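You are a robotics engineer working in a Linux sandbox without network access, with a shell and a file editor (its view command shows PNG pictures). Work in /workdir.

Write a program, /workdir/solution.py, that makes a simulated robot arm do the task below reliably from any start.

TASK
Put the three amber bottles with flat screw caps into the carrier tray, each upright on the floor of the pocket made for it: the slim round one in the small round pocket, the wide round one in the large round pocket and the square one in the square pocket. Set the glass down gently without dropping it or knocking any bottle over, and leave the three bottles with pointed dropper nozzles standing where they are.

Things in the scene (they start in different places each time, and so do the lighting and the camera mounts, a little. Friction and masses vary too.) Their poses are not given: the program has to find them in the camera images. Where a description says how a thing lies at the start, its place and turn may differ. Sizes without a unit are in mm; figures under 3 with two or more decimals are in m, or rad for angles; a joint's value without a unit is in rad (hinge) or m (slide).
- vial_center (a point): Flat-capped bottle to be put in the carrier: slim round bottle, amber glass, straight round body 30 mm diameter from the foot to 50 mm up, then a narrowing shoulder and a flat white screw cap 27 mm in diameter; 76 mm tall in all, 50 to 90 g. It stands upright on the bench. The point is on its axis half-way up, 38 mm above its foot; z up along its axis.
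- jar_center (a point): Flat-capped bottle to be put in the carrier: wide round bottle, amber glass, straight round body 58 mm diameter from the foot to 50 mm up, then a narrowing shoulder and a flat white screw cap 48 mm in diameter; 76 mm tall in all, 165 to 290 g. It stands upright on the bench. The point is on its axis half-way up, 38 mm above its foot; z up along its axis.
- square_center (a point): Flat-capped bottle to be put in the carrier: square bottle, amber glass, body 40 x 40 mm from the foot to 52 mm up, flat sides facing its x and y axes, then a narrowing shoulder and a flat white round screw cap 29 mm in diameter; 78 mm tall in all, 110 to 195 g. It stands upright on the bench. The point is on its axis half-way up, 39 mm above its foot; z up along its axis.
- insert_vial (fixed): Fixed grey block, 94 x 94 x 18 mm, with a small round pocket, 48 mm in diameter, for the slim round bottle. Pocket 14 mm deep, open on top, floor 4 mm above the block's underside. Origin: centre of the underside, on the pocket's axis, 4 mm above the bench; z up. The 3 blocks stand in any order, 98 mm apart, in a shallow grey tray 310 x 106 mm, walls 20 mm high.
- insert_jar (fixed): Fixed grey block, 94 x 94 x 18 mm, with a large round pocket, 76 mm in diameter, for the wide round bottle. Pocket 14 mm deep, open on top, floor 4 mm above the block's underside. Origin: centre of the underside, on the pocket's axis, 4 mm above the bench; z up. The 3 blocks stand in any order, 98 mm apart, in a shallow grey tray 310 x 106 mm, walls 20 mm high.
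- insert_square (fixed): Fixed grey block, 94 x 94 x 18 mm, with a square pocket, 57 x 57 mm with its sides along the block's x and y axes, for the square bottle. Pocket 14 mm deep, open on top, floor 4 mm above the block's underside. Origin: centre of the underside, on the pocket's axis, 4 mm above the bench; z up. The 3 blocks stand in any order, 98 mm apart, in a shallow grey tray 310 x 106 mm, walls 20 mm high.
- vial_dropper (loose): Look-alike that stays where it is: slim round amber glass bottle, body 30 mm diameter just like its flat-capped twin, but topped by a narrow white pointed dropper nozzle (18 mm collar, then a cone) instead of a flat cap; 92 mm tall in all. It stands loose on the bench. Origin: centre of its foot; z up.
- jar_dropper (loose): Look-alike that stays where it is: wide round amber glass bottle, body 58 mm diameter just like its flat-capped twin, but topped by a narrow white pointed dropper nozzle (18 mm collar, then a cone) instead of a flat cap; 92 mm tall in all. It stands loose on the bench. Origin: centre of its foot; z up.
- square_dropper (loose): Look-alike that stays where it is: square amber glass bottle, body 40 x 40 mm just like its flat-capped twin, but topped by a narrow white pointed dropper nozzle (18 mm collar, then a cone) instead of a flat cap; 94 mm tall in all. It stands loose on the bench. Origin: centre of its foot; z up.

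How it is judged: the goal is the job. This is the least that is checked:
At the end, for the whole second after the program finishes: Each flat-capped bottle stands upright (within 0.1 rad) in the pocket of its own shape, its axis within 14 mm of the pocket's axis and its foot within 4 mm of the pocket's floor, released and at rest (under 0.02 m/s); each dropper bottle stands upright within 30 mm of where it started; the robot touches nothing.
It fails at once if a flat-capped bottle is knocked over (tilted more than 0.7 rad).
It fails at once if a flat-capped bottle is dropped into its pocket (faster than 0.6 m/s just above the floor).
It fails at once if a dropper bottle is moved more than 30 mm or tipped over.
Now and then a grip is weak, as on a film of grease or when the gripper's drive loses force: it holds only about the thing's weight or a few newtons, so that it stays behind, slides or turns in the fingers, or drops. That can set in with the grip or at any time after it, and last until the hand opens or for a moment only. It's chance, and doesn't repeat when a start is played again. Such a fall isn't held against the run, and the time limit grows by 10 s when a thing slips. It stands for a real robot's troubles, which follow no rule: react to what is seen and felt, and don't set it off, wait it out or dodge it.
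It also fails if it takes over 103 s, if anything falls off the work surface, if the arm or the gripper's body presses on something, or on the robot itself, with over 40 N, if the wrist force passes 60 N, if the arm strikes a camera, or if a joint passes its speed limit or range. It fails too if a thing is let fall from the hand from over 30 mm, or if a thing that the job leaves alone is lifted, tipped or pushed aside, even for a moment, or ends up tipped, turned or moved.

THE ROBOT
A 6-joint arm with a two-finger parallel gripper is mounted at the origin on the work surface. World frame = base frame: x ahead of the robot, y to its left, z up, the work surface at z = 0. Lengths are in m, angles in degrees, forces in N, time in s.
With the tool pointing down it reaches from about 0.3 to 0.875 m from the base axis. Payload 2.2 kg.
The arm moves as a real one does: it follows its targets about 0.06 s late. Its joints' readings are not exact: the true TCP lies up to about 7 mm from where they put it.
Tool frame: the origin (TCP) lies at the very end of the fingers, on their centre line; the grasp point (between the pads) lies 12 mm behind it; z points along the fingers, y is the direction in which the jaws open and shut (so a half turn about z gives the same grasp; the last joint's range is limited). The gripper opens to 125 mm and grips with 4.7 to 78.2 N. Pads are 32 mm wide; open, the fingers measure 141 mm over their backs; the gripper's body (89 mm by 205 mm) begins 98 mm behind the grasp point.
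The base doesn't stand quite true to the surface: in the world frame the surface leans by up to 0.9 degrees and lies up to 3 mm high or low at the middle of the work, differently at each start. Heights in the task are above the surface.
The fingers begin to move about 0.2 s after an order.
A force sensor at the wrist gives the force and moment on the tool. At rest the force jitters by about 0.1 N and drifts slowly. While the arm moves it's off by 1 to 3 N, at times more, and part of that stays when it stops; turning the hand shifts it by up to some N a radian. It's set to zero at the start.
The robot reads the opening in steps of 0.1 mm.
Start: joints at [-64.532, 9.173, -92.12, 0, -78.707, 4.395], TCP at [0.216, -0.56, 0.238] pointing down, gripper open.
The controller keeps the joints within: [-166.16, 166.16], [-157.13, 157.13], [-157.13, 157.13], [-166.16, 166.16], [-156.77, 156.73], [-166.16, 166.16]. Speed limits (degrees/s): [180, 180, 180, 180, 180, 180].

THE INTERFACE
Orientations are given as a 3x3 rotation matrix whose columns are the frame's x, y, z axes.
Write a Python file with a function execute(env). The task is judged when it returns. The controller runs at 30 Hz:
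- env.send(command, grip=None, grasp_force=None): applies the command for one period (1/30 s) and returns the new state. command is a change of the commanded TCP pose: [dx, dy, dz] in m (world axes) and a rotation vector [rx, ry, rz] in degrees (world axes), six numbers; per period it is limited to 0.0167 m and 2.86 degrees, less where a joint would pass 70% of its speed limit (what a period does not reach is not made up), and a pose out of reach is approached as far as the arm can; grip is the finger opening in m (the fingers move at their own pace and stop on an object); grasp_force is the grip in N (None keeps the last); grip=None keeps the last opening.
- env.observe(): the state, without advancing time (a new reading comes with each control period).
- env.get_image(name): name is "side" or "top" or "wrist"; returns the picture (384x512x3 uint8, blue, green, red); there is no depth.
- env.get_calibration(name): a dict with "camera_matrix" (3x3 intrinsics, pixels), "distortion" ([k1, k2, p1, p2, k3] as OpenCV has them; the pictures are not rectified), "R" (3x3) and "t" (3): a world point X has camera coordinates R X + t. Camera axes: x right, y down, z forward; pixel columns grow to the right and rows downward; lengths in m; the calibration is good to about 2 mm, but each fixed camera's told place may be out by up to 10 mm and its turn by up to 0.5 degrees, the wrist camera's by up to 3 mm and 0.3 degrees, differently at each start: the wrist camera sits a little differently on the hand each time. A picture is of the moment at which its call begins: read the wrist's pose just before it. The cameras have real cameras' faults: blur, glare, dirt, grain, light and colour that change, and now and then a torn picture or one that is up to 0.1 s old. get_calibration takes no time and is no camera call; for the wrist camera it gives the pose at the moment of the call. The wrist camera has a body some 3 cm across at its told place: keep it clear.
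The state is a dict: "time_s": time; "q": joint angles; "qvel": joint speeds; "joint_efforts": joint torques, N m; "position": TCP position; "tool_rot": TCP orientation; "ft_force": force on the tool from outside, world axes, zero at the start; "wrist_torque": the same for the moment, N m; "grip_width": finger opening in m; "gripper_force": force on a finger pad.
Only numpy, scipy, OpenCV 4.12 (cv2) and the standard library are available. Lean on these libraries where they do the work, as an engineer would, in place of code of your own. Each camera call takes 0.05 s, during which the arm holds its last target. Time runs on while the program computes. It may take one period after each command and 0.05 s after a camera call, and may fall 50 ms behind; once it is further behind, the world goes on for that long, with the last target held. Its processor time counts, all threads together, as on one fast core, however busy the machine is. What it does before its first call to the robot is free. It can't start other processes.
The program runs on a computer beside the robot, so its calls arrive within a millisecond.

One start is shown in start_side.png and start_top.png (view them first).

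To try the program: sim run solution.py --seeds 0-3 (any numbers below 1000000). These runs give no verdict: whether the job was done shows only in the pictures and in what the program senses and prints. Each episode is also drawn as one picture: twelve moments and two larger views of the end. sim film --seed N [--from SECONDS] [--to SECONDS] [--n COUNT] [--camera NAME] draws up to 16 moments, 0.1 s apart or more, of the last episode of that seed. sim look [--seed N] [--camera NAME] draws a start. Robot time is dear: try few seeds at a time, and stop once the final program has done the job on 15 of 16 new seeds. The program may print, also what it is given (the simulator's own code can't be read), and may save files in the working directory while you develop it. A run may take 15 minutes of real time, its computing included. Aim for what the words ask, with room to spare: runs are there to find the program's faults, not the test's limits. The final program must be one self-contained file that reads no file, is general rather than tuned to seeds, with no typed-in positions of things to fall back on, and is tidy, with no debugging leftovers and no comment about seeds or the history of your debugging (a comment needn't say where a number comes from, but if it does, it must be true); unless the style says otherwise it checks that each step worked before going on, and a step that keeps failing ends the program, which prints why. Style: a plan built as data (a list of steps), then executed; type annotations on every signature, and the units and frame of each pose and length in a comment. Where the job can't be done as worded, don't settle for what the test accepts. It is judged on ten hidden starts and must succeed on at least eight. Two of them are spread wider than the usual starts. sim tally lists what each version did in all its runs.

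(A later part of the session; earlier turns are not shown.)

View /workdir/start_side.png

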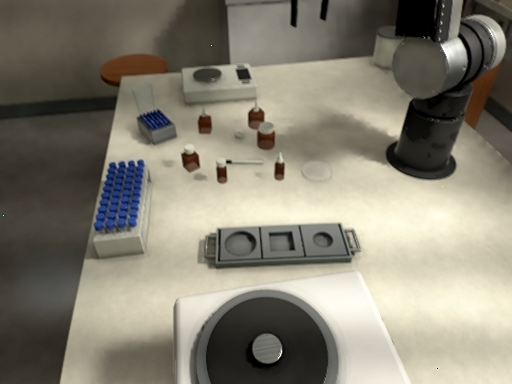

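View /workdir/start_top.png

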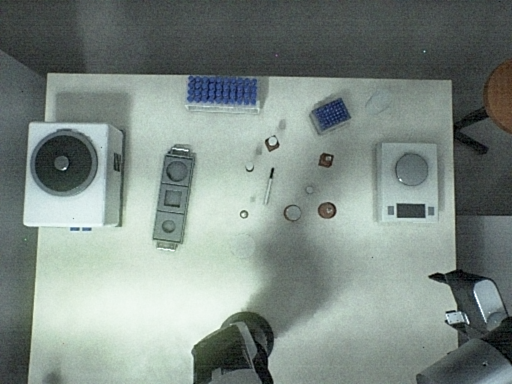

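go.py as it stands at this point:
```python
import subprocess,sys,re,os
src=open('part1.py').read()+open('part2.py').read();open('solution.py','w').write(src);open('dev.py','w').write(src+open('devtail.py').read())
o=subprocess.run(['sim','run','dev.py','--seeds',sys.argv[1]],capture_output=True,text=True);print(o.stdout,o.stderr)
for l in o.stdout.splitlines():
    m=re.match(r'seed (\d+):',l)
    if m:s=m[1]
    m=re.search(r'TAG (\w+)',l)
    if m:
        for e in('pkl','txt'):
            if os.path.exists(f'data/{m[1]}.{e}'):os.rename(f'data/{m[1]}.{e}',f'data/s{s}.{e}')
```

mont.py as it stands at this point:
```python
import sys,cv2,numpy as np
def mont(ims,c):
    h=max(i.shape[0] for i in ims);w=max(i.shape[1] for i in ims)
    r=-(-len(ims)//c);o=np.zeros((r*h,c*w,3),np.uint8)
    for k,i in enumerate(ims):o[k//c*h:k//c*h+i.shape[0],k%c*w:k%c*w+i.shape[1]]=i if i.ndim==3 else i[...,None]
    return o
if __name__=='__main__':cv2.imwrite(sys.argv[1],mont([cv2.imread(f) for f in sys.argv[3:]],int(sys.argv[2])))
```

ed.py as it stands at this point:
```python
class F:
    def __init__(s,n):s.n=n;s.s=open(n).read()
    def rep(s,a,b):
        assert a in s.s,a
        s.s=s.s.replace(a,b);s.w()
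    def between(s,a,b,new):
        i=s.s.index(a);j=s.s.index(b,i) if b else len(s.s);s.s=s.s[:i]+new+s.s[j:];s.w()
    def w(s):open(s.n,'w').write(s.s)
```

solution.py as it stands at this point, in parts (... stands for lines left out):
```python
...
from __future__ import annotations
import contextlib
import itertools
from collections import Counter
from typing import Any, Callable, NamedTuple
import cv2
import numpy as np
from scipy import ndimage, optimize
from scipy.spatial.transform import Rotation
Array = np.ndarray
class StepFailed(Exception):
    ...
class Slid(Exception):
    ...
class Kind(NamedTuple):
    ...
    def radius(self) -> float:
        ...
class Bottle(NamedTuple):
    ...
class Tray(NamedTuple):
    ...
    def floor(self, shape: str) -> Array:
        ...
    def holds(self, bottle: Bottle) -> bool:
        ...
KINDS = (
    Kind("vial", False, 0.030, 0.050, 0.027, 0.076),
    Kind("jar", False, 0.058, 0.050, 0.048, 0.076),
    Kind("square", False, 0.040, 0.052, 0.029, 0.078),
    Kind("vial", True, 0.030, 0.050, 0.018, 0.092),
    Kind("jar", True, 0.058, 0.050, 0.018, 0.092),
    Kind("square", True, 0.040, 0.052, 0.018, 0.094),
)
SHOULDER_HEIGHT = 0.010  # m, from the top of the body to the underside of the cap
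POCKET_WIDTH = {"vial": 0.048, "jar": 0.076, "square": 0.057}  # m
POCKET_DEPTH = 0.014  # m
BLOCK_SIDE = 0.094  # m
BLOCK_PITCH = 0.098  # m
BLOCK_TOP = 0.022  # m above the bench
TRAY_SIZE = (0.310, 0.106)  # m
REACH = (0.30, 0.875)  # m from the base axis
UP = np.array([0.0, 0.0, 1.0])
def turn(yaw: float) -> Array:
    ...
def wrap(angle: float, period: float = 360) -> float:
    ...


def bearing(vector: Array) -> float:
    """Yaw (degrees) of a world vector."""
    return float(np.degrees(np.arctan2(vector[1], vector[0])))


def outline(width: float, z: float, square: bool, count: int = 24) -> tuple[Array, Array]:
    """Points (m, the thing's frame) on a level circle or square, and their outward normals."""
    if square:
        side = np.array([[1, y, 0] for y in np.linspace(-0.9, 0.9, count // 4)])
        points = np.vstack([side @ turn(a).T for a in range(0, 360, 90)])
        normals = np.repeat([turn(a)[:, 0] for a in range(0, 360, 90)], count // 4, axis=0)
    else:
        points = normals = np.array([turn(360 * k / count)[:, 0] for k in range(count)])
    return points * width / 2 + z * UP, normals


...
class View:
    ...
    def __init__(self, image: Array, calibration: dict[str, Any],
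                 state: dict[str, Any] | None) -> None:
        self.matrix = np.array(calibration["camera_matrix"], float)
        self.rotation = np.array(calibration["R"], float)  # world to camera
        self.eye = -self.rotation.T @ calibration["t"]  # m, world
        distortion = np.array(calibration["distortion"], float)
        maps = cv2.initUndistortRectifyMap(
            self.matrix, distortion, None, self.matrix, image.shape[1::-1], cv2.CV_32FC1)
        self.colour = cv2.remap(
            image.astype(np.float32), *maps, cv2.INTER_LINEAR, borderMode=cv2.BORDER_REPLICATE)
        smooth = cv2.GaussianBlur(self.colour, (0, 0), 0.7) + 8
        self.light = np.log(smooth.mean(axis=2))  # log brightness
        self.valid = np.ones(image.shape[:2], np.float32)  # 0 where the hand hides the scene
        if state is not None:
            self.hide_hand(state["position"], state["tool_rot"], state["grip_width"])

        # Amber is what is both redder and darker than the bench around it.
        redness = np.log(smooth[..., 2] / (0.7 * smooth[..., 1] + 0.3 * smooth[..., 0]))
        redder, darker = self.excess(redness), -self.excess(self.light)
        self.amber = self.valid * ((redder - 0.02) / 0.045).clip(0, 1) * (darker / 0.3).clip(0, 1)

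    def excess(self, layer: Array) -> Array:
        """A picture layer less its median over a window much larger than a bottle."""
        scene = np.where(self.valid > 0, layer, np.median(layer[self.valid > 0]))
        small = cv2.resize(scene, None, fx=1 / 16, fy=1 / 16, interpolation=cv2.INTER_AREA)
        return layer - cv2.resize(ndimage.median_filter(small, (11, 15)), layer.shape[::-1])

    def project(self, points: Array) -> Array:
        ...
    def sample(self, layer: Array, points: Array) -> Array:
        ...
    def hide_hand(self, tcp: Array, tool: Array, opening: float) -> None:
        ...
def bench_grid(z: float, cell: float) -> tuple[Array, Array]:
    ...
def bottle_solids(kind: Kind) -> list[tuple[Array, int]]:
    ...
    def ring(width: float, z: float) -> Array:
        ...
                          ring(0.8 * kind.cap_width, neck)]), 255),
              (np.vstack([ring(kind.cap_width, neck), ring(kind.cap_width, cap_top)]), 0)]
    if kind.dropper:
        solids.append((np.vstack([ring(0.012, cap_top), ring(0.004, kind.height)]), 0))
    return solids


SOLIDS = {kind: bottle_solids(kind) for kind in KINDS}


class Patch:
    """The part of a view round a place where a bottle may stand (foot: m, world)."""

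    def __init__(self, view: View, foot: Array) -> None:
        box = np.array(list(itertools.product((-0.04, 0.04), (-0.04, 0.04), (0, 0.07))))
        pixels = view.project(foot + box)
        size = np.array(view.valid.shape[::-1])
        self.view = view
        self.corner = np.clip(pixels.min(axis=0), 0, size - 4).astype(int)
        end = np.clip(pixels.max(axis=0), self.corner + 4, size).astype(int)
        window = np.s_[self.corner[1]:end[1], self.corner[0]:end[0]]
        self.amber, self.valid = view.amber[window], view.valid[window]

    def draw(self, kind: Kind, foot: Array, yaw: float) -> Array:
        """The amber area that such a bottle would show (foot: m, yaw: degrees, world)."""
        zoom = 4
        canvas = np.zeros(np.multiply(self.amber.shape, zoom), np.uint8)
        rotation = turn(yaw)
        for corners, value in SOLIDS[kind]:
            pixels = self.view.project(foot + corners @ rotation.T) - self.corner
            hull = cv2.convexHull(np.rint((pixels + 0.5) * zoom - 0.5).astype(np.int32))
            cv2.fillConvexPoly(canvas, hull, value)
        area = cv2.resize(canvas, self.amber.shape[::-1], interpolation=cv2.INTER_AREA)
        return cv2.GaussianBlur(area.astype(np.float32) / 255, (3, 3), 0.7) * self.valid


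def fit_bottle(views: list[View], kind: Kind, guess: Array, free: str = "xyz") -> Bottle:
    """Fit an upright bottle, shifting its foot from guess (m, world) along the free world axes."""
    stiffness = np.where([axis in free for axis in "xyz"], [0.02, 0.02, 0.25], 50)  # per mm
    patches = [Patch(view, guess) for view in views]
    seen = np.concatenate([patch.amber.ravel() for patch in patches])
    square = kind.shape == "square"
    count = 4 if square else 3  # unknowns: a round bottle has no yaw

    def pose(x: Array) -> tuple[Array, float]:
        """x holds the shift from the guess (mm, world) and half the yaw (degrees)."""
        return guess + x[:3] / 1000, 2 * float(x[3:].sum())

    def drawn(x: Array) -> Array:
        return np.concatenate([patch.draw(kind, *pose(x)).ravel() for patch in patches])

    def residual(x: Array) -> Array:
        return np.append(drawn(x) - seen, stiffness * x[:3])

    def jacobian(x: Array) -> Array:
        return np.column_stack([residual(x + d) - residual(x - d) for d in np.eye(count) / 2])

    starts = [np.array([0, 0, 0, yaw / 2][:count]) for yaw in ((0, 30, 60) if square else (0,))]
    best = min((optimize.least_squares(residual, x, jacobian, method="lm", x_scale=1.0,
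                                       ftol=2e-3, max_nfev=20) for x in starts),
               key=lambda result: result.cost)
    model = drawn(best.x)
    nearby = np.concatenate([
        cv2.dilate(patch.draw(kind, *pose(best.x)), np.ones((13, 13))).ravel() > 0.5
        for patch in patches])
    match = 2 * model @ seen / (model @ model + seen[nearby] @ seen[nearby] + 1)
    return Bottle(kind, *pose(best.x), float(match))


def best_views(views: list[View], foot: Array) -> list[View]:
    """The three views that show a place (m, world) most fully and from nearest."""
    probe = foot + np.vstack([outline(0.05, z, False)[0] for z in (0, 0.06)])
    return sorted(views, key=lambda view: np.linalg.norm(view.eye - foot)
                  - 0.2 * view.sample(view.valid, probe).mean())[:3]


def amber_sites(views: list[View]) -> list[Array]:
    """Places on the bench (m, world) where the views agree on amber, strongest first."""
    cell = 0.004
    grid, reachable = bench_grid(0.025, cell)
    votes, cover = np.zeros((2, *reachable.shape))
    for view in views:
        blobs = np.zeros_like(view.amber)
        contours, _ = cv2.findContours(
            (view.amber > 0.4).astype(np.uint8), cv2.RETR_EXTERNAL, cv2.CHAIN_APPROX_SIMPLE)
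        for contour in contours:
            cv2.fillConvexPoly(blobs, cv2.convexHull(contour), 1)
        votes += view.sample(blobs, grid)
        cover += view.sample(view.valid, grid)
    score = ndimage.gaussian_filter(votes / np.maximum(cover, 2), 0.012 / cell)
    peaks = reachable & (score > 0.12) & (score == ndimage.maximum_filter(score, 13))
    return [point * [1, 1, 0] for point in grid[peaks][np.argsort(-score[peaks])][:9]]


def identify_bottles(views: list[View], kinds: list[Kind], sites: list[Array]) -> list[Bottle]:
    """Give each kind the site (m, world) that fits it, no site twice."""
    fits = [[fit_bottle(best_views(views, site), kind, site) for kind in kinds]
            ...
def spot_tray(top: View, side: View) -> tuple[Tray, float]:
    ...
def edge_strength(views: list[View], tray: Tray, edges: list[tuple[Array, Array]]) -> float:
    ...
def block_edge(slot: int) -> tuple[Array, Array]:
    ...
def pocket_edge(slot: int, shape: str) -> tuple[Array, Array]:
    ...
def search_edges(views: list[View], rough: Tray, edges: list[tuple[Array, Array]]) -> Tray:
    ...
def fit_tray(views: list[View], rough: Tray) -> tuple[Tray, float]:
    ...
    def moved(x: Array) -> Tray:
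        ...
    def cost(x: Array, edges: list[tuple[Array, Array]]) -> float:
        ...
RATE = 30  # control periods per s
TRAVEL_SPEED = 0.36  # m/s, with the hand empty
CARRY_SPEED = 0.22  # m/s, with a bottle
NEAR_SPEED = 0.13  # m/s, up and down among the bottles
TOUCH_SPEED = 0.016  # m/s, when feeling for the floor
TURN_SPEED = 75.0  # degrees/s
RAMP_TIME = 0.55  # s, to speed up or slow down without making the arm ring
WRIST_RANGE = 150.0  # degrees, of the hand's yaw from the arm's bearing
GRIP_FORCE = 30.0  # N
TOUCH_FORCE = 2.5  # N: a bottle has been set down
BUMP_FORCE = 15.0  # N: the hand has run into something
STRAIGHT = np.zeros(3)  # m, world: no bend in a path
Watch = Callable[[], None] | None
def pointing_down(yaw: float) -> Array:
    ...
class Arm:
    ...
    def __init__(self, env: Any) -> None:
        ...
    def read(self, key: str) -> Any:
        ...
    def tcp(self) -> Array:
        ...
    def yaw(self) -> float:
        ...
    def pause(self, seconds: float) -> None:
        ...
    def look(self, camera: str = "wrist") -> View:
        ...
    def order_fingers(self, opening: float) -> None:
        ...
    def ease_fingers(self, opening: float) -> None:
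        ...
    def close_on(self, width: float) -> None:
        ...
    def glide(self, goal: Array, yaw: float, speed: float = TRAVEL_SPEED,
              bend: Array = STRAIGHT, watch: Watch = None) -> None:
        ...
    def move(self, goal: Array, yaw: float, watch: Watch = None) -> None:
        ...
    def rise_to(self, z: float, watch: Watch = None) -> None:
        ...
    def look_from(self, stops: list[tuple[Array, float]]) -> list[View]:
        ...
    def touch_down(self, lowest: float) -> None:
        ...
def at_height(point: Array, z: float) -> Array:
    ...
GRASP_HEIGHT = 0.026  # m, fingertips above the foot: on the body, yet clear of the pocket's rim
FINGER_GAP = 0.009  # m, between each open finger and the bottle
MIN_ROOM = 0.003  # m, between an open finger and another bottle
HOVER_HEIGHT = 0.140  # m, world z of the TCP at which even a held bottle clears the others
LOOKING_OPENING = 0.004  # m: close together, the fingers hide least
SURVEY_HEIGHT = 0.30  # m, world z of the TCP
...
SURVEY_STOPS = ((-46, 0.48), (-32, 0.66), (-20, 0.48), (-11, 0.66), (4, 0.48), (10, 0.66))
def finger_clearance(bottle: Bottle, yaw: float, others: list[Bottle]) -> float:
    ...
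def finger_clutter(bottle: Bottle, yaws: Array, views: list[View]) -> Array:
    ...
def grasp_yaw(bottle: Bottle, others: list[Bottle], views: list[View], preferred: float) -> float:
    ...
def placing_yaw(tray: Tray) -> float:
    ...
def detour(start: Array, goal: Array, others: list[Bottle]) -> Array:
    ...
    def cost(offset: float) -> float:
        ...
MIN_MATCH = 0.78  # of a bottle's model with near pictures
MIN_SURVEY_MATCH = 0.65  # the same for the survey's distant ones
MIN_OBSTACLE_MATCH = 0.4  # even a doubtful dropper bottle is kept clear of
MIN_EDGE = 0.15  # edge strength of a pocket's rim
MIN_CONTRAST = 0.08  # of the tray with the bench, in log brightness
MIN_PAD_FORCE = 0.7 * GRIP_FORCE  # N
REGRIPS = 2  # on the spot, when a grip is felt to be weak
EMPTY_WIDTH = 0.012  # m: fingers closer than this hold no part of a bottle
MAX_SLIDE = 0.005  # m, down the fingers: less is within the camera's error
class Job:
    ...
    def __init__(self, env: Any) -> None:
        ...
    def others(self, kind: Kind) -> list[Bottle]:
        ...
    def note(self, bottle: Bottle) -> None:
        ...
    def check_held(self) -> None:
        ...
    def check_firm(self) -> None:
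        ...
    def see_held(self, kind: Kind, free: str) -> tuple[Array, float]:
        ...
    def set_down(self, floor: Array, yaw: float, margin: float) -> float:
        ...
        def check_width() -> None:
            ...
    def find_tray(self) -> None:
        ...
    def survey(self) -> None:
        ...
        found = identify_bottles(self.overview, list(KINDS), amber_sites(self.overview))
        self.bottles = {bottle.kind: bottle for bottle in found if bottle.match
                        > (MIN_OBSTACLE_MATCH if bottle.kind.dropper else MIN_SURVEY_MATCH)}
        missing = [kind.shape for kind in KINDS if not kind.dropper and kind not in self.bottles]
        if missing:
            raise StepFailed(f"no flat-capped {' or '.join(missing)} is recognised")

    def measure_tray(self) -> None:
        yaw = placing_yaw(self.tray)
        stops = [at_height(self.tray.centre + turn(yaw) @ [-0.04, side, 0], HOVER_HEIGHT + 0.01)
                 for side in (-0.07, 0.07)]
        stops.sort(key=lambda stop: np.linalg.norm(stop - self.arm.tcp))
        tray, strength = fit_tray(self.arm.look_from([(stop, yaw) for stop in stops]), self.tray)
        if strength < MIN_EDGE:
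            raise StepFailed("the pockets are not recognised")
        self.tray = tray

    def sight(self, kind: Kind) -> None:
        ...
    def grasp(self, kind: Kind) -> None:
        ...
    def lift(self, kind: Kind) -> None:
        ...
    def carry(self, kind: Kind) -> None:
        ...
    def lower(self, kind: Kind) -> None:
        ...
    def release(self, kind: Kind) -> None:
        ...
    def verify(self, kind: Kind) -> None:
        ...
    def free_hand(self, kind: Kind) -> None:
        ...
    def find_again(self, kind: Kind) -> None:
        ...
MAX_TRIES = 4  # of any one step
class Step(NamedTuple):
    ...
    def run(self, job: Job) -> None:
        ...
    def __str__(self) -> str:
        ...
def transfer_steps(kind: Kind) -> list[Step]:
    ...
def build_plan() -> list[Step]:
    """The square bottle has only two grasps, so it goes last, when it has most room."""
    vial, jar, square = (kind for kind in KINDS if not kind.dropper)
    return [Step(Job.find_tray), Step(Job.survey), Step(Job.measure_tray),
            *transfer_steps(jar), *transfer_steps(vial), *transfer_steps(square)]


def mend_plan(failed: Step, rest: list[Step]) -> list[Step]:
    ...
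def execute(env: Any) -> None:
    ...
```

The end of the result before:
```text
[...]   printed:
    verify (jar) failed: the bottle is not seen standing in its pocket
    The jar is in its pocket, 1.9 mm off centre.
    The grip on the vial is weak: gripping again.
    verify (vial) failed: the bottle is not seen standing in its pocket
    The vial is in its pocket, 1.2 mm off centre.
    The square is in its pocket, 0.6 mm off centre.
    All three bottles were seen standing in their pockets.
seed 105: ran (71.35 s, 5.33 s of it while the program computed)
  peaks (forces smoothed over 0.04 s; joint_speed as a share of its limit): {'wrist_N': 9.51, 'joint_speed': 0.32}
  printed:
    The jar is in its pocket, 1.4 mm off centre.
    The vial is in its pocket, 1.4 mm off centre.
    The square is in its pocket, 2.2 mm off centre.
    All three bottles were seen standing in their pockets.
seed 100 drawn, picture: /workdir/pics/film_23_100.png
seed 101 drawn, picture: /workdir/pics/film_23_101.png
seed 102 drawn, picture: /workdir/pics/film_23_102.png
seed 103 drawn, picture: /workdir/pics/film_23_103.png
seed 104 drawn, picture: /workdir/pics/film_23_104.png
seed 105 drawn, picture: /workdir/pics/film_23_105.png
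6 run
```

```bash
cd /workdir; python3 go.py 102-104 | grep -E "seed|failed"; for s in 102 103 104; do grep -E "fit_|ident|sight|verify|lower" data/s$s.txt | head -22 | cut -c1-330; done; cat > t7.py <<'E'
import pickle,sys,cv2,numpy as np
from solution import *
from mont import mont
ims=[]
for a in sys.argv[1:]:
    k,name,n=a.split(':')
    V,L=pickle.load(open(f'data/s{k}.pkl','rb'))
    st,c,i,s=[v for v in V if v[0].startswith(name)][int(n)]
    v=View(i,c,s);sm=cv2.GaussianBlur(v.colour,(0,0),.7)+8
    r=v.excess(np.log(sm[...,2]/(.7*sm[...,1]+.3*sm[...,0])))
    ims+=[x[:300] for x in(v.colour.astype(np.uint8),cv2.applyColorMap(np.clip(r*600+60,0,255).astype(np.uint8),2),(v.amber*255).astype(np.uint8))]
cv2.imwrite('m1.png',mont(ims,3))
E
python3 t7.py 102:sight:0 102:sight:1 103:verify:0 103:find_ag:0 104:verify:0
```

View /workdir/m1.png

```text
seed 102: ran (66.37 s, 4.93 s of it while the program computed)
    verify (jar) failed: the bottle is not seen standing in its pocket
    sight (vial) failed: the bottle is not where it was seen
    find_again (vial) failed: the bottle is not seen standing anywhere near
    find_again (vial) failed: the bottle is not seen standing anywhere near
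    find_again (vial) failed: the bottle is not seen standing anywhere near
    find_again (vial) failed: the bottle is not seen standing anywhere near
    Stopping: find_again (vial) has failed 4 times.
seed 103: ran (58.93 s, 5.44 s of it while the program computed)
    verify (jar) failed: the bottle is not seen standing in its pocket
    find_again (jar) failed: the bottle is not seen standing anywhere near
    find_again (jar) failed: the bottle is not seen standing anywhere near
    find_again (jar) failed: the bottle is not seen standing anywhere near
    find_again (jar) failed: the bottle is not seen standing anywhere near
    Stopping: find_again (jar) has failed 4 times.
seed 104: ran (79.11 s, 5.83 s of it while the program computed)
    verify (jar) failed: the bottle is not seen standing in its pocket
    verify (vial) failed: the bottle is not seen standing in its pocket
seed 102 drawn, picture: /workdir/pics/film_26_102.png
seed 103 drawn, picture: /workdir/pics/film_26_103.png
seed 104 drawn, picture: /workdir/pics/film_26_104.png
      identify_bottles (<jarD [ 0.6572 -0.1076 -0.0094] 0.000 0.962>, <jar [ 0.4554 -0.2695 -0.0062] 0.000 0.912>, <squareD [ 0.4328  0.0093 -0.0054] 100.805 0.938>, <square [ 0.4099 -0.1807 -0.0058] 1.241 0.873>, <vialD [ 0.6413  0.0189 -0.0049] 0.000 0.830>, <vial [ 0.663  -0.1872 -0.0078] 0.000 0.674>)
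      fit_tray (([0.6015 0.135  0.014 ], 2.207, (square, jar, vial)), 0.704)
17.2 sight jar w 0.0040
      fit_bottle <jar [ 0.4526 -0.2654 -0.0077] 0.000 0.864>
      fit_bottle <jarD [ 0.4526 -0.2658 -0.0295] 0.000 0.434>
      fit_bottle <jar [ 0.4532 -0.2653 -0.0079] 0.000 0.892>
      fit_bottle <jar [ 0.4532 -0.2653  0.006 ] 0.000 0.912>
      fit_bottle <jar [ 0.453  -0.2653  0.1128] 0.000 0.929>
29.5 lower jar w 0.0574
      fit_bottle <jar [0.6014 0.1349 0.1131] 0.000 0.983>
34.8 verify jar w 0.0760
      fit_bottle <jar [ 0.603   0.1347 -0.    ] 0.000 0.743>
PRINT verify (jar) failed: the bottle is not seen standing in its pocket
      identify_bottles (<jar [0.6028 0.1365 0.0108] 0.000 0.863>)
39.7 sight vial w 0.0040
      fit_bottle <vial [ 0.6644 -0.1853 -0.022 ] 0.000 0.507>
      fit_bottle <vialD [ 0.6644 -0.1873 -0.037 ] 0.000 0.379>
PRINT sight (vial) failed: the bottle is not where it was seen
      identify_bottles (<vial [ 0.6624 -0.1823 -0.0029] 0.000 0.703>)
      identify_bottles (<vial [ 0.6623 -0.1823 -0.004 ] 0.000 0.622>)
      identify_bottles (<vial [ 0.6622 -0.1822 -0.0054] 0.000 0.607>)
      identify_bottles (<vial [ 0.6623 -0.1824 -0.0048] 0.000 0.626>)
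      identify_bottles (<jarD [ 0.6342  0.0562 -0.0046] 0.000 0.963>, <squareD [ 0.4547 -0.2723 -0.0025] 46.934 0.932>, <jar [ 0.7018 -0.0457  0.0004] 0.000 0.943>, <square [0.5531 0.0276 0.0012] 90.815 0.938>, <vialD [ 0.4603 -0.1262  0.0001] 0.000 0.914>, <vial [ 0.6571 -0.1547  0.    ] 0.000 0.947>)
      fit_tray (([0.5366 0.2979 0.0148], 4.769, (vial, jar, square)), 0.839)
18.4 sight jar w 0.0040
      fit_bottle <jar [ 0.7055 -0.0444 -0.0044] 0.000 0.987>
      fit_bottle <jarD [ 0.7061 -0.0444 -0.0214] 0.000 0.581>
      fit_bottle <jar [ 0.708  -0.0452 -0.0052] 0.000 0.975>
      fit_bottle <jar [ 0.7077 -0.0449  0.0091] 0.000 0.974>
      fit_bottle <jar [ 0.7077 -0.0451  0.1138] 0.000 0.970>
29.9 lower jar w 0.0575
      fit_bottle <jar [0.5367 0.2982 0.1147] 0.000 0.953>
35.2 verify jar w 0.0760
      fit_bottle <jar [0.5362 0.2982 0.0008] 0.000 0.759>
PRINT verify (jar) failed: the bottle is not seen standing in its pocket
      identify_bottles (<jar [0.5354 0.2989 0.0139] 0.000 0.693>)
      identify_bottles (<jar [0.5353 0.2991 0.0125] 0.000 0.695>)
      identify_bottles (<jar [0.5355 0.299  0.0132] 0.000 0.694>)
      identify_bottles (<jar [0.5352 0.2992 0.0106] 0.000 0.695>)
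      identify_bottles (<jarD [ 0.6535 -0.1012 -0.0044] 0.000 0.966>, <jar [ 0.4299 -0.1184  0.0029] 0.000 0.951>, <squareD [ 0.5967 -0.2342 -0.0055] 21.497 0.941>, <square [ 0.5795 -0.0279  0.0012] -2.680 0.943>, <vialD [0.4637 0.027  0.0027] 0.000 0.850>, <vial [ 0.58   -0.1649  0.0002] 0.000 0.935>)
      fit_tray (([0.5147 0.1603 0.0183], 13.580, (square, vial, jar)), 0.810)
17.7 sight jar w 0.0040
      fit_bottle <jar [ 0.4301 -0.1183 -0.0007] 0.000 0.863>
      fit_bottle <jarD [ 0.4274 -0.1202 -0.03  ] 0.000 0.491>
      fit_bottle <jar [ 0.4296 -0.1185 -0.0008] 0.000 0.948>
      fit_bottle <jar [ 0.4297 -0.1185  0.0135] 0.000 0.956>
      fit_bottle <jar [ 0.4294 -0.1184  0.1136] 0.000 0.956>
29.2 lower jar w 0.0575
      fit_bottle <jar [0.6098 0.1837 0.1129] 0.000 0.941>
34.5 verify jar w 0.0760
      fit_bottle <jar [0.6102 0.183  0.0043] 0.000 0.667>
PRINT verify (jar) failed: the bottle is not seen standing in its pocket
      identify_bottles (<jar [0.6109 0.1848 0.0097] 0.000 0.852>)
39.6 sight vial w 0.0040
      fit_bottle <vial [ 0.58   -0.1649  0.0002] 0.000 0.923>
      fit_bottle <vialD [ 0.5791 -0.166  -0.0168] 0.000 0.801>
      fit_bottle <vial [ 0.5797 -0.1646 -0.    ] 0.000 0.976>
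      fit_bottle <vial [ 0.5797 -0.1645  0.0148] 0.000 0.977>
      fit_bottle <vial [ 0.5795 -0.1645  0.1146] 0.000 0.975>
51.4 lower vial w 0.0292
      fit_bottle <vial [0.514  0.1601 0.1133] 0.000 0.968>
```

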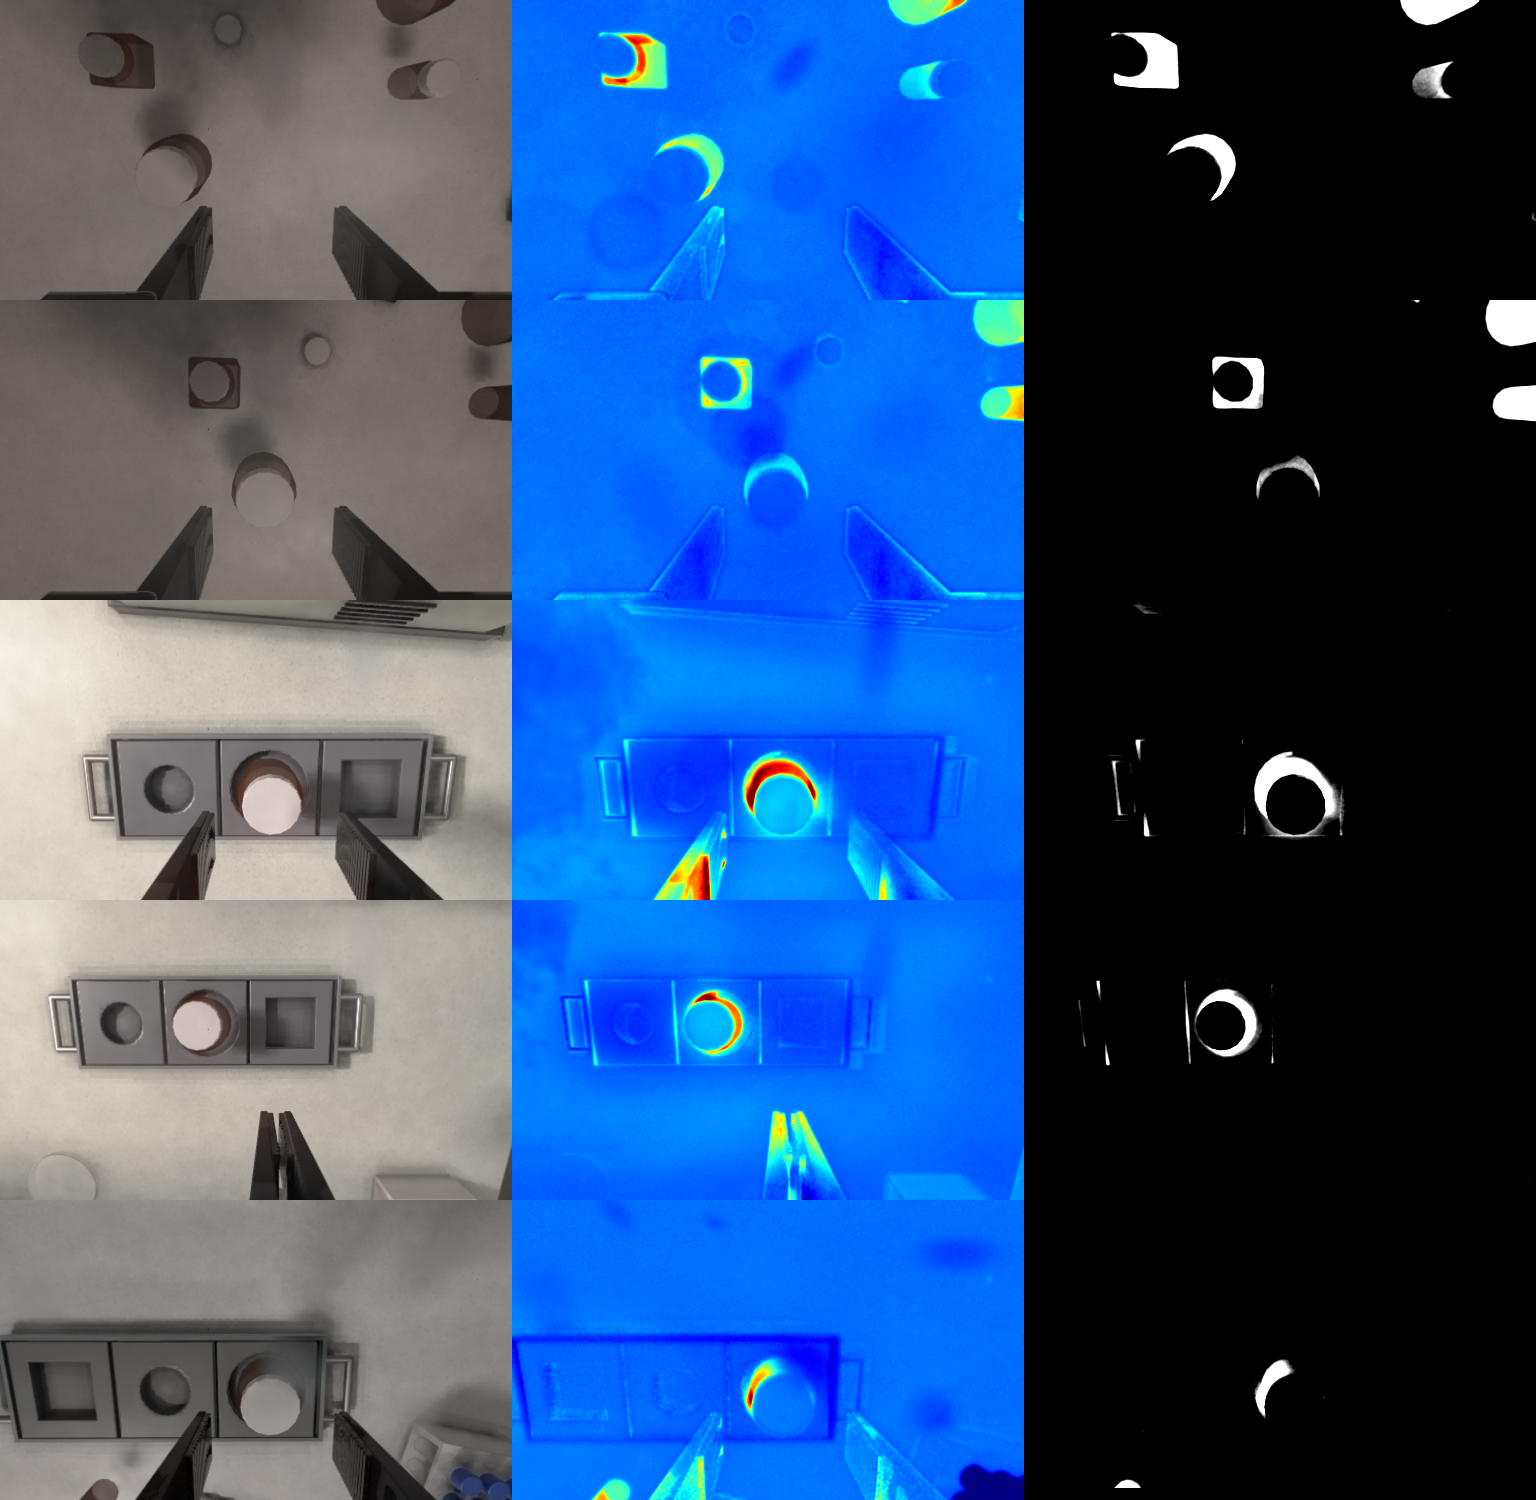

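```bash
cd /workdir; cp solution.py old.py; cp part1.py part1_old.py; python3 - <<'E'
from ed import F
f=F('part1.py')
f.between("        redder, darker = self.excess","    def excess",'''        self.redder, self.darker = self.excess(redness), -self.excess(self.light)

''')
f.between("class Patch:","def best_views",'''class Patch:
    """The part of a view round a place where a bottle may stand (foot: m, world).

    It is compared with a bottle by correlation of the fine detail only, so that it matters
    little how strong the colours are, or where shadows and dirt on the lens lie.
    """

    def __init__(self, view: View, foot: Array) -> None:
        box = np.array(list(itertools.product((-0.04, 0.04), (-0.04, 0.04), (0, 0.07))))  # m
        pixels = view.project(foot + box)
        size = np.array(view.valid.shape[::-1])
        self.view = view
        self.corner = np.clip(pixels.min(axis=0), 0, size - 4).astype(int)
        end = np.clip(pixels.max(axis=0), self.corner + 4, size).astype(int)
        window = np.s_[self.corner[1]:end[1], self.corner[0]:end[0]]
        self.valid = view.valid[window]
        self.cover = cv2.blur(self.valid, DETAIL_WINDOW) + 1e-3
        self.seen = (self.evened(self.detail(view.redder[window]), 0.012)
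                     + W * self.evened(self.detail(view.darker[window]), 0.05))

    def detail(self, layer: Array) -> Array:
        """A layer less its local mean."""
        return (layer - cv2.blur(layer * self.valid, DETAIL_WINDOW) / self.cover) * self.valid

    @staticmethod
    def evened(detail: Array, noise: float) -> Array:
        """Detail squeezed into -1 to 1, so that faint edges count nearly as much as strong."""
        return np.tanh(detail / max(noise, Q * float(np.percentile(np.abs(detail), 99))))

    def draw(self, kind: Kind, foot: Array, yaw: float) -> Array:
        """The amber area that such a bottle would show (foot: m, yaw: degrees, world)."""
        zoom = 4
        canvas = np.zeros(np.multiply(self.valid.shape, zoom), np.uint8)
        rotation = turn(yaw)
        for corners, value in SOLIDS[kind]:
            pixels = self.view.project(foot + corners @ rotation.T) - self.corner
            hull = cv2.convexHull(np.rint((pixels + 0.5) * zoom - 0.5).astype(np.int32))
            cv2.fillConvexPoly(canvas, hull, value)
        area = cv2.resize(canvas, self.valid.shape[::-1], interpolation=cv2.INTER_AREA)
        return cv2.GaussianBlur(area.astype(np.float32) / 255, (3, 3), 0.7)


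def fit_bottle(views: list[View], kind: Kind, guess: Array, free: str = "xyz") -> Bottle:
    """Fit an upright bottle, shifting its foot from guess (m, world) along the free world axes."""
    stiffness = np.where([axis in free for axis in "xyz"], [0.001, 0.001, 0.007], 2)  # per mm
    patches = [Patch(view, guess) for view in views]
    seen = unit(np.concatenate([patch.seen.ravel() for patch in patches]))
    square = kind.shape == "square"
    count = 4 if square else 3  # unknowns: a round bottle has no yaw

    def pose(x: Array) -> tuple[Array, float]:
        """x holds the shift from the guess (mm, world) and half the yaw (degrees)."""
        return guess + x[:3] / 1000, 2 * float(x[3:].sum())

    def drawn(x: Array) -> Array:
        details = [patch.detail(patch.draw(kind, *pose(x))).ravel() for patch in patches]
        return unit(np.tanh(np.concatenate(details) / 0.2))

    def residual(x: Array) -> Array:
        return np.append(drawn(x) - seen, stiffness * x[:3])

    def jacobian(x: Array) -> Array:
        return np.column_stack([residual(x + d) - residual(x - d) for d in np.eye(count) / 2])

    def cost(x: Array) -> float:
        return float(np.sum((stiffness * x[:3]) ** 2) / 2 - drawn(x) @ seen)

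    def refine(x: Array, step: float, tolerance: float) -> Array:
        steps = np.diag([step if axis in free + "r" else 0.01 for axis in "xyzr"[:count]])
        return optimize.minimize(cost, x, method="Nelder-Mead", options={
            "initial_simplex": np.vstack([x, x + steps]), "xatol": tolerance, "fatol": 1}).x

    starts = [np.array([0, 0, 0, yaw / 2][:count]) for yaw in ((0, 30, 60) if square else (0,))]
    best = refine(min((refine(x, 5, 2.5) for x in starts), key=cost), 2, 0.3)
    nearby = np.concatenate([
        cv2.dilate(patch.draw(kind, *pose(best)), np.ones(DETAIL_WINDOW)).ravel() > 0.5
        for patch in patches])
    return Bottle(kind, *pose(best), float(drawn(best) @ unit(seen * nearby)))


''')
f.between("    def residual(x","    def cost(x: Array) -> float","")
f.rep("def outline(",'''def unit(vector: Array) -> Array:
    return vector / (np.linalg.norm(vector) + 1e-9)


def outline(''')
f.rep("SOLIDS = {kind: bottle_solids(kind) for kind in KINDS}\n","SOLIDS = {kind: bottle_solids(kind) for kind in KINDS}\nDETAIL_WINDOW = (21, 21)  # pixels\nW = 0.7\nQ = 0.3\n")
f.rep("np.zeros_like(view.amber)","np.zeros_like(view.valid)\n        amber = (view.redder > 0.03) & (view.darker > 0.08)\n        amber = ndimage.binary_opening(amber, np.ones((2, 2))).astype(np.uint8)")
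f.rep("""cv2.findContours(
            (view.amber > 0.4).astype(np.uint8), cv2""","cv2.findContours(amber, cv2")
E
cat part1.py part2.py > new.py
cat > bench.py <<'E'
import os;os.environ['OPENBLAS_NUM_THREADS']='1'
import pickle,sys,re,time,cv2,numpy as np,importlib
from multiprocessing import Pool
cv2.setNumThreads(1)
S=importlib.import_module(sys.argv[1]);deg=int(sys.argv[2])
for a in sys.argv[3:]:exec('S.'+a)
def degrade(i,seed):
    if not deg:return i
    r=np.random.default_rng(seed);f=i.astype(np.float32);g=f.mean(2,keepdims=True);f=g+.6*(f-g)
    y,x=np.mgrid[:384,:512];a=0
    for k in range(5):
        cx,cy=(r.uniform(230,310),r.uniform(150,220)) if k==0 else (r.uniform(0,512),r.uniform(0,280));a=np.maximum(a,.6*np.exp(-((x-cx)**2+(y-cy)**2)/2/r.uniform(12,25)**2))
    a=a[...,None];return f*(1-a)+a*.5*np.median(g)+np.random.normal(0,1.5,f.shape)
def one(k):
    V,L=pickle.load(open(f'data/s{k}.pkl','rb'));T=open(f'data/s{k}.txt').read();num=lambda s:np.array(s.split(),float)
    gt={}
    for n,d,p in re.findall(r'<(jar|vial|square)(D?) \[(.*?)\]',re.search('identify_bottles.*',T)[0]):gt[[x for x in S.KINDS if x.shape==n and x.dropper==bool(d)][0]]=num(p)
    m=re.search(r'fit_tray \(\(\[(.*?)\], (\S+), \((.*?)\)',T);tray=S.Tray(num(m[1]),float(m[2]),tuple(m[3].split(', ')))
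    get=lambda n,c=9:[(S.View(degrade(i,k),cc,s),s) for st,cc,i,s in [v for v in V if v[0].strip()==n][:c]]
    vs=[v for v,_ in get('survey')];t=time.process_time();sites=S.amber_sites(vs);bs=S.identify_bottles(vs,list(S.KINDS),sites);t=time.process_time()-t
    ok=sum(np.linalg.norm((b.foot-gt[b.kind])[:2])<.006 for b in bs);mg=[]
    for b in bs:mg.append(b.match-max(S.fit_bottle(S.best_views(vs,b.foot),kk,b.foot*[1,1,0]).match for kk in S.KINDS if kk!=b.kind))
    false=[S.fit_bottle(S.best_views(vs,s),kk,s).match for s in sites if min(np.linalg.norm((s-p)[:2]) for p in gt.values())>.035 for kk in S.KINDS]
    o=f"{k:3} ok{ok}/{len(sites)} {t:.1f}s min {min(b.match for b in bs):.2f} marg {min(mg):.2f} false {max(false+[0]):.2f}"
    for kind in (S.KINDS[1],S.KINDS[0],S.KINDS[2]):
        v=[v for v,_ in get('sight '+kind.shape,2)]
        if not v:continue
        b=S.fit_bottle(v,kind,gt[kind]);tw=S.fit_bottle(v,S.KINDS[S.KINDS.index(kind)+3],gt[kind]);o+=f" | s{b.match:.2f}/{tw.match:.2f} z{b.foot[2]*1e3:+3.0f}"
        g=get('grasp '+kind.shape,1);l=get('lower '+kind.shape,1)
        if g and l:
            v,s=g[0];b=S.fit_bottle([v],kind,s['position']+s['tool_rot']@[0,0,.026],'xy');h=(b.foot-s['position'])@s['tool_rot'];zs=[];ms=[b.match]
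            for v,s in (get('lift '+kind.shape,1)[0],l[0]):
                b=S.fit_bottle([v],kind,s['position']+s['tool_rot']@h,'z');zs.append(((b.foot-s['position'])@s['tool_rot'])[2]*1e3-26);ms.append(b.match)
            o+=f" h{min(ms):.2f} {zs[0]:+3.0f}{zs[1]:+3.0f}"
        for v,s in get('verify '+kind.shape,1):
            fl=tray.floor(kind.shape);b=S.fit_bottle([v],kind,fl,'xy');e=max(S.fit_bottle([v],kind,fl,'xy').match for v,_ in get('measure_tray'))
            o+=f" v{b.match:.2f}/{e:.2f} {np.linalg.norm(b.foot-fl)*1e3:.0f}"
    return o
ks=sorted(int(f[1:-4]) for f in os.listdir('data') if re.match(r's\d+\.pkl',f))
with Pool(4) as p:print("\n".join(p.map(one,ks,1)))
E
python3 bench.py old 0; echo; python3 bench.py new 0; echo; python3 bench.py new 1
```

```text
  0 ok6/6 2.7s min 0.93 marg 0.06 false 0.00 | s0.97/0.54 z +2 h0.98  -0 -0 v0.95/0.00 0 | s0.97/0.88 z +1 h0.96  -0 +1 v0.93/0.00 1 | s0.97/0.84 z -1 h0.98  -0 +1 v0.95/0.00 2
  1 ok6/9 3.6s min 0.93 marg 0.04 false 0.69 | s0.97/0.61 z -3 h0.98  +0 -0 v0.87/0.00 1 | s0.97/0.89 z -2 h0.97  +1 +1 v0.90/0.00 0 | s0.97/0.85 z -2 h0.96  +0 -0 v0.92/0.00 5
  2 ok6/7 3.2s min 0.93 marg 0.06 false 0.35 | s0.98/0.57 z -2 h0.99  -0 +4 v0.94/0.00 1 | s0.98/0.88 z -4 h0.98  +0 -0 v0.97/0.00 2 | s0.97/0.86 z -8 h0.98  +0 +0 v0.96/0.00 3
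  3 ok6/6 2.9s min 0.94 marg 0.05 false 0.00 | s0.98/0.57 z -2 v0.92/0.00 2 | s0.98/0.86 z -0 v0.90/0.00 1 | s0.97/0.86 z -2
  4 ok6/7 3.2s min 0.92 marg 0.07 false 0.31 | s0.98/0.56 z -1 h0.97 +15 +7 v0.93/0.00 1 | s0.97/0.83 z -1 h0.96 +14 -3 v0.94/0.00 0 | s0.96/0.84 z -4 h0.96  +0 -1 v0.94/0.00 1
  5 ok6/9 4.7s min 0.94 marg 0.09 false 0.32 | s0.98/0.56 z -7 h0.98  -0 -0 v0.87/0.00 1 | s0.98/0.84 z -1 h0.97  -0 +0 v0.88/0.01 0 | s0.97/0.85 z -6 h0.97  +0 +1 v0.93/0.01 2
  6 ok6/7 3.5s min 0.85 marg 0.02 false 0.29 | s0.94/0.55 z -0 h0.96  +0 +1 v0.83/0.00 0 | s0.91/0.80 z +3 h0.95  -1 -0 v0.84/0.00 1 | s0.86/0.74 z +2 h0.96  +0 -3 v0.86/0.00 1
  7 ok6/6 3.4s min 0.90 marg 0.00 false 0.00 | s0.98/0.57 z +2 h0.99 +15 -2 v0.95/0.00 1 | s0.96/0.86 z -2 h0.98  +0 -1 v0.95/0.00 1 | s0.97/0.85 z -3 h0.98  -0 +0 v0.95/0.00 1
  8 ok6/8 3.9s min 0.84 marg 0.05 false 0.31 | s0.98/0.59 z +1 h0.98  -0 -0 v0.97/0.00 1 | s0.98/0.86 z +2 h0.97  +0 +1 v0.98/0.00 1 | s0.96/0.87 z -2 h0.97  -0 -0 v0.95/0.00 1
  9 ok6/6 2.7s min 0.89 marg 0.02 false 0.00 | s0.97/0.53 z +2 h0.98  +0 +0 v0.93/0.00 1 | s0.97/0.83 z -1 h0.97  -0 +5 v0.98/0.00 1 | s0.97/0.85 z -3 h0.98  +0 +0 v0.96/0.00 2
102 ok6/7 3.1s min 0.67 marg 0.02 false 0.28 | s0.86/0.43 z -8 h0.89  +0 +1 v0.74/0.00 2 | s0.49/0.38 z-17
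103 ok6/9 3.7s min 0.91 marg 0.05 false 0.85 | s0.99/0.58 z -4 h0.95  -0 -0 v0.76/0.00 1
104 ok6/9 3.7s min 0.85 marg 0.01 false 0.69 | s0.86/0.49 z -3 h0.94  -0 +1 v0.67/0.00 1 | s0.93/0.80 z -1 h0.97  -0 +0 v0.77/0.00 2 | s0.91/0.83 z -3 h0.97  -0 -0 v0.79/0.00 0

  0 ok6/9 2.8s min 0.80 marg 0.13 false 0.38 | s0.91/0.38 z +8 h0.87  -0 -0 v0.81/0.48 1 | s0.93/0.68 z +3 h0.80  -0 +0 v0.73/0.43 2 | s0.87/0.50 z -1 h0.80  -0 +1 v0.78/0.44 2
  1 ok6/9 3.1s min 0.85 marg 0.14 false 0.34 | s0.94/0.49 z -5 h0.86  +0 -0 v0.71/0.42 1 | s0.94/0.72 z -4 h0.80  +1 +1 v0.74/0.42 1 | s0.89/0.55 z -4 h0.73  +0 +1 v0.81/0.27 5
  2 ok6/7 2.2s min 0.81 marg 0.12 false 0.29 | s0.96/0.45 z -3 h0.93  -0 +4 v0.81/0.39 1 | s0.95/0.70 z -3 h0.90  -0 -0 v0.81/0.53 2 | s0.90/0.57 z-12 h0.81  +0 -0 v0.85/0.30 3
  3 ok6/9 2.7s min 0.83 marg 0.11 false 0.34 | s0.96/0.44 z -4 v0.78/0.43 2 | s0.93/0.67 z -0 v0.69/0.55 0 | s0.86/0.54 z -3
  4 ok4/9 3.1s min 0.20 marg -0.09 false 0.54 | s0.93/0.41 z +0 h0.78 +15 +8 v0.83/0.36 1 | s0.91/0.67 z +2 h0.74 +15 -2 v0.78/0.41 1 | s0.86/0.53 z -7 h0.66  +0 -0 v0.81/0.30 1
  5 ok4/9 2.8s min 0.25 marg -0.01 false 0.28 | s0.95/0.44 z -7 h0.87  -1 -0 v0.70/0.46 1 | s0.95/0.67 z +0 h0.82  +0 +0 v0.65/0.39 1 | s0.86/0.53 z -6 h0.73  -0 -0 v0.75/0.49 2
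  6 ok6/9 3.0s min 0.79 marg 0.10 false 0.46 | s0.91/0.51 z -1 h0.79  -0 +0 v0.71/0.41 0 | s0.89/0.73 z +4 h0.72  -1 -0 v0.72/0.31 1 | s0.82/0.51 z +1 h0.71  -0 -1 v0.72/0.22 0
  7 ok6/6 2.0s min 0.79 marg 0.07 false 0.00 | s0.92/0.43 z +1 h0.85 +15 -0 v0.85/0.46 1 | s0.89/0.69 z +1 h0.76  +0 -0 v0.78/0.40 0 | s0.88/0.54 z -5 h0.73  +0 +1 v0.86/0.35 1
  8 ok6/9 2.7s min 0.84 marg 0.14 false 0.36 | s0.94/0.52 z -2 h0.78  -0 -0 v0.86/0.30 1 | s0.92/0.73 z +1 h0.75  -1 -0 v0.83/0.31 1 | s0.85/0.57 z -5 h0.68  +1 +1 v0.81/0.24 1
  9 ok6/9 2.7s min 0.75 marg 0.07 false 0.27 | s0.93/0.44 z -2 h0.85  +1 +1 v0.76/0.48 1 | s0.93/0.65 z +1 h0.75  -0 +5 v0.72/0.41 1 | s0.88/0.53 z -3 h0.78  +1 +1 v0.79/0.41 2
102 ok6/9 2.5s min 0.75 marg 0.05 false 0.23 | s0.92/0.43 z -6 h0.78  -0 -0 v0.80/0.32 2 | s0.88/0.77 z -7
103 ok6/9 2.9s min 0.78 marg 0.09 false 0.47 | s0.95/0.51 z -5 h0.82  -0 -0 v0.67/0.35 1
104 ok5/9 2.9s min 0.24 marg -0.28 false 0.53 | s0.87/0.46 z +1 h0.75  +0 +1 v0.69/0.16 1 | s0.91/0.76 z -1 h0.71  -0 +0 v0.77/0.47 2 | s0.83/0.56 z -5 h0.66  +0 +1 v0.71/0.24 2

  0 ok6/6 1.7s min 0.79 marg 0.12 false 0.00 | s0.91/0.36 z +2 h0.83  -0 -0 v0.77/0.21 1 | s0.92/0.66 z +2 h0.78  -0 +0 v0.69/0.37 2 | s0.85/0.49 z -2 h0.78  -0 +0 v0.76/0.39 2
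  1 ok6/9 4.7s min 0.83 marg 0.13 false 0.20 | s0.92/0.47 z -6 h0.79  -0 -1 v0.66/0.25 1 | s0.91/0.69 z -5 h0.72  +1 +1 v0.65/0.33 1 | s0.86/0.54 z -5 h0.70  +0 +1 v0.77/0.12 5
  2 ok6/7 2.1s min 0.80 marg 0.11 false 0.32 | s0.89/0.40 z -3 h0.88  -0 +4 v0.70/0.29 1 | s0.86/0.66 z -2 h0.87  -0 -0 v0.68/0.27 2 | s0.87/0.53 z-12 h0.77  -0 -0 v0.80/0.26 3
  3 ok6/9 2.6s min 0.81 marg 0.10 false 0.21 | s0.92/0.39 z -4 v0.68/0.33 2 | s0.89/0.64 z +1 v0.60/0.45 0 | s0.84/0.52 z -4
  4 ok3/9 2.7s min 0.11 marg -0.13 false 0.27 | s0.89/0.40 z +1 h0.71 +14 +8 v0.80/0.25 1 | s0.88/0.63 z +3 h0.70 +15 -2 v0.72/0.35 1 | s0.85/0.54 z -6 h0.66  +1 +0 v0.78/0.18 1
  5 ok5/9 2.6s min 0.14 marg 0.02 false 0.19 | s0.92/0.41 z -7 h0.79  -1 -0 v0.68/0.41 1 | s0.89/0.61 z -0 h0.76  +0 +0 v0.61/0.30 1 | s0.84/0.52 z -7 h0.65  -0 -0 v0.71/0.37 2
  6 ok6/9 2.6s min 0.78 marg 0.07 false 0.53 | s0.88/0.49 z -1 h0.74  -0 +0 v0.63/0.36 0 | s0.82/0.64 z +6 h0.69  -1 +0 v0.51/0.36 1 | s0.80/0.50 z -0 h0.66  +0 -0 v0.67/0.13 0
  7 ok6/9 2.9s min 0.76 marg 0.05 false 0.31 | s0.88/0.40 z +1 h0.77 +15 -0 v0.79/0.28 1 | s0.83/0.66 z +3 h0.65  -0 -0 v0.64/0.22 0 | s0.85/0.52 z -5 h0.70  +0 +0 v0.80/0.21 1
  8 ok6/7 2.1s min 0.82 marg 0.13 false 0.20 | s0.91/0.50 z -1 h0.74  +0 +2 v0.84/0.20 1 | s0.89/0.71 z +1 h0.63  -0 -0 v0.74/0.28 1 | s0.83/0.56 z -6 h0.69  +1 +1 v0.79/0.20 1
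  9 ok6/9 2.7s min 0.73 marg 0.08 false 0.23 | s0.90/0.42 z +1 h0.81  -0 +1 v0.71/0.37 1 | s0.91/0.63 z -0 h0.73  -0 +5 v0.66/0.43 1 | s0.87/0.53 z -3 h0.76  +0 +1 v0.74/0.21 2
102 ok6/8 2.3s min 0.67 marg 0.04 false 0.26 | s0.82/0.39 z -7 h0.58  -0 +0 v0.66/0.25 2 | s0.69/0.62 z -7
103 ok6/9 2.6s min 0.78 marg 0.07 false 0.43 | s0.94/0.49 z -5 h0.79  -0 -0 v0.64/0.27 0
104 ok6/9 2.7s min 0.78 marg 0.08 false 0.12 | s0.79/0.40 z +1 h0.63  +0 +1 v0.58/0.11 1 | s0.83/0.70 z +1 h0.64  -0 +0 v0.58/0.16 2 | s0.80/0.53 z -4 h0.60  +0 +0 v0.63/0.19 2
```

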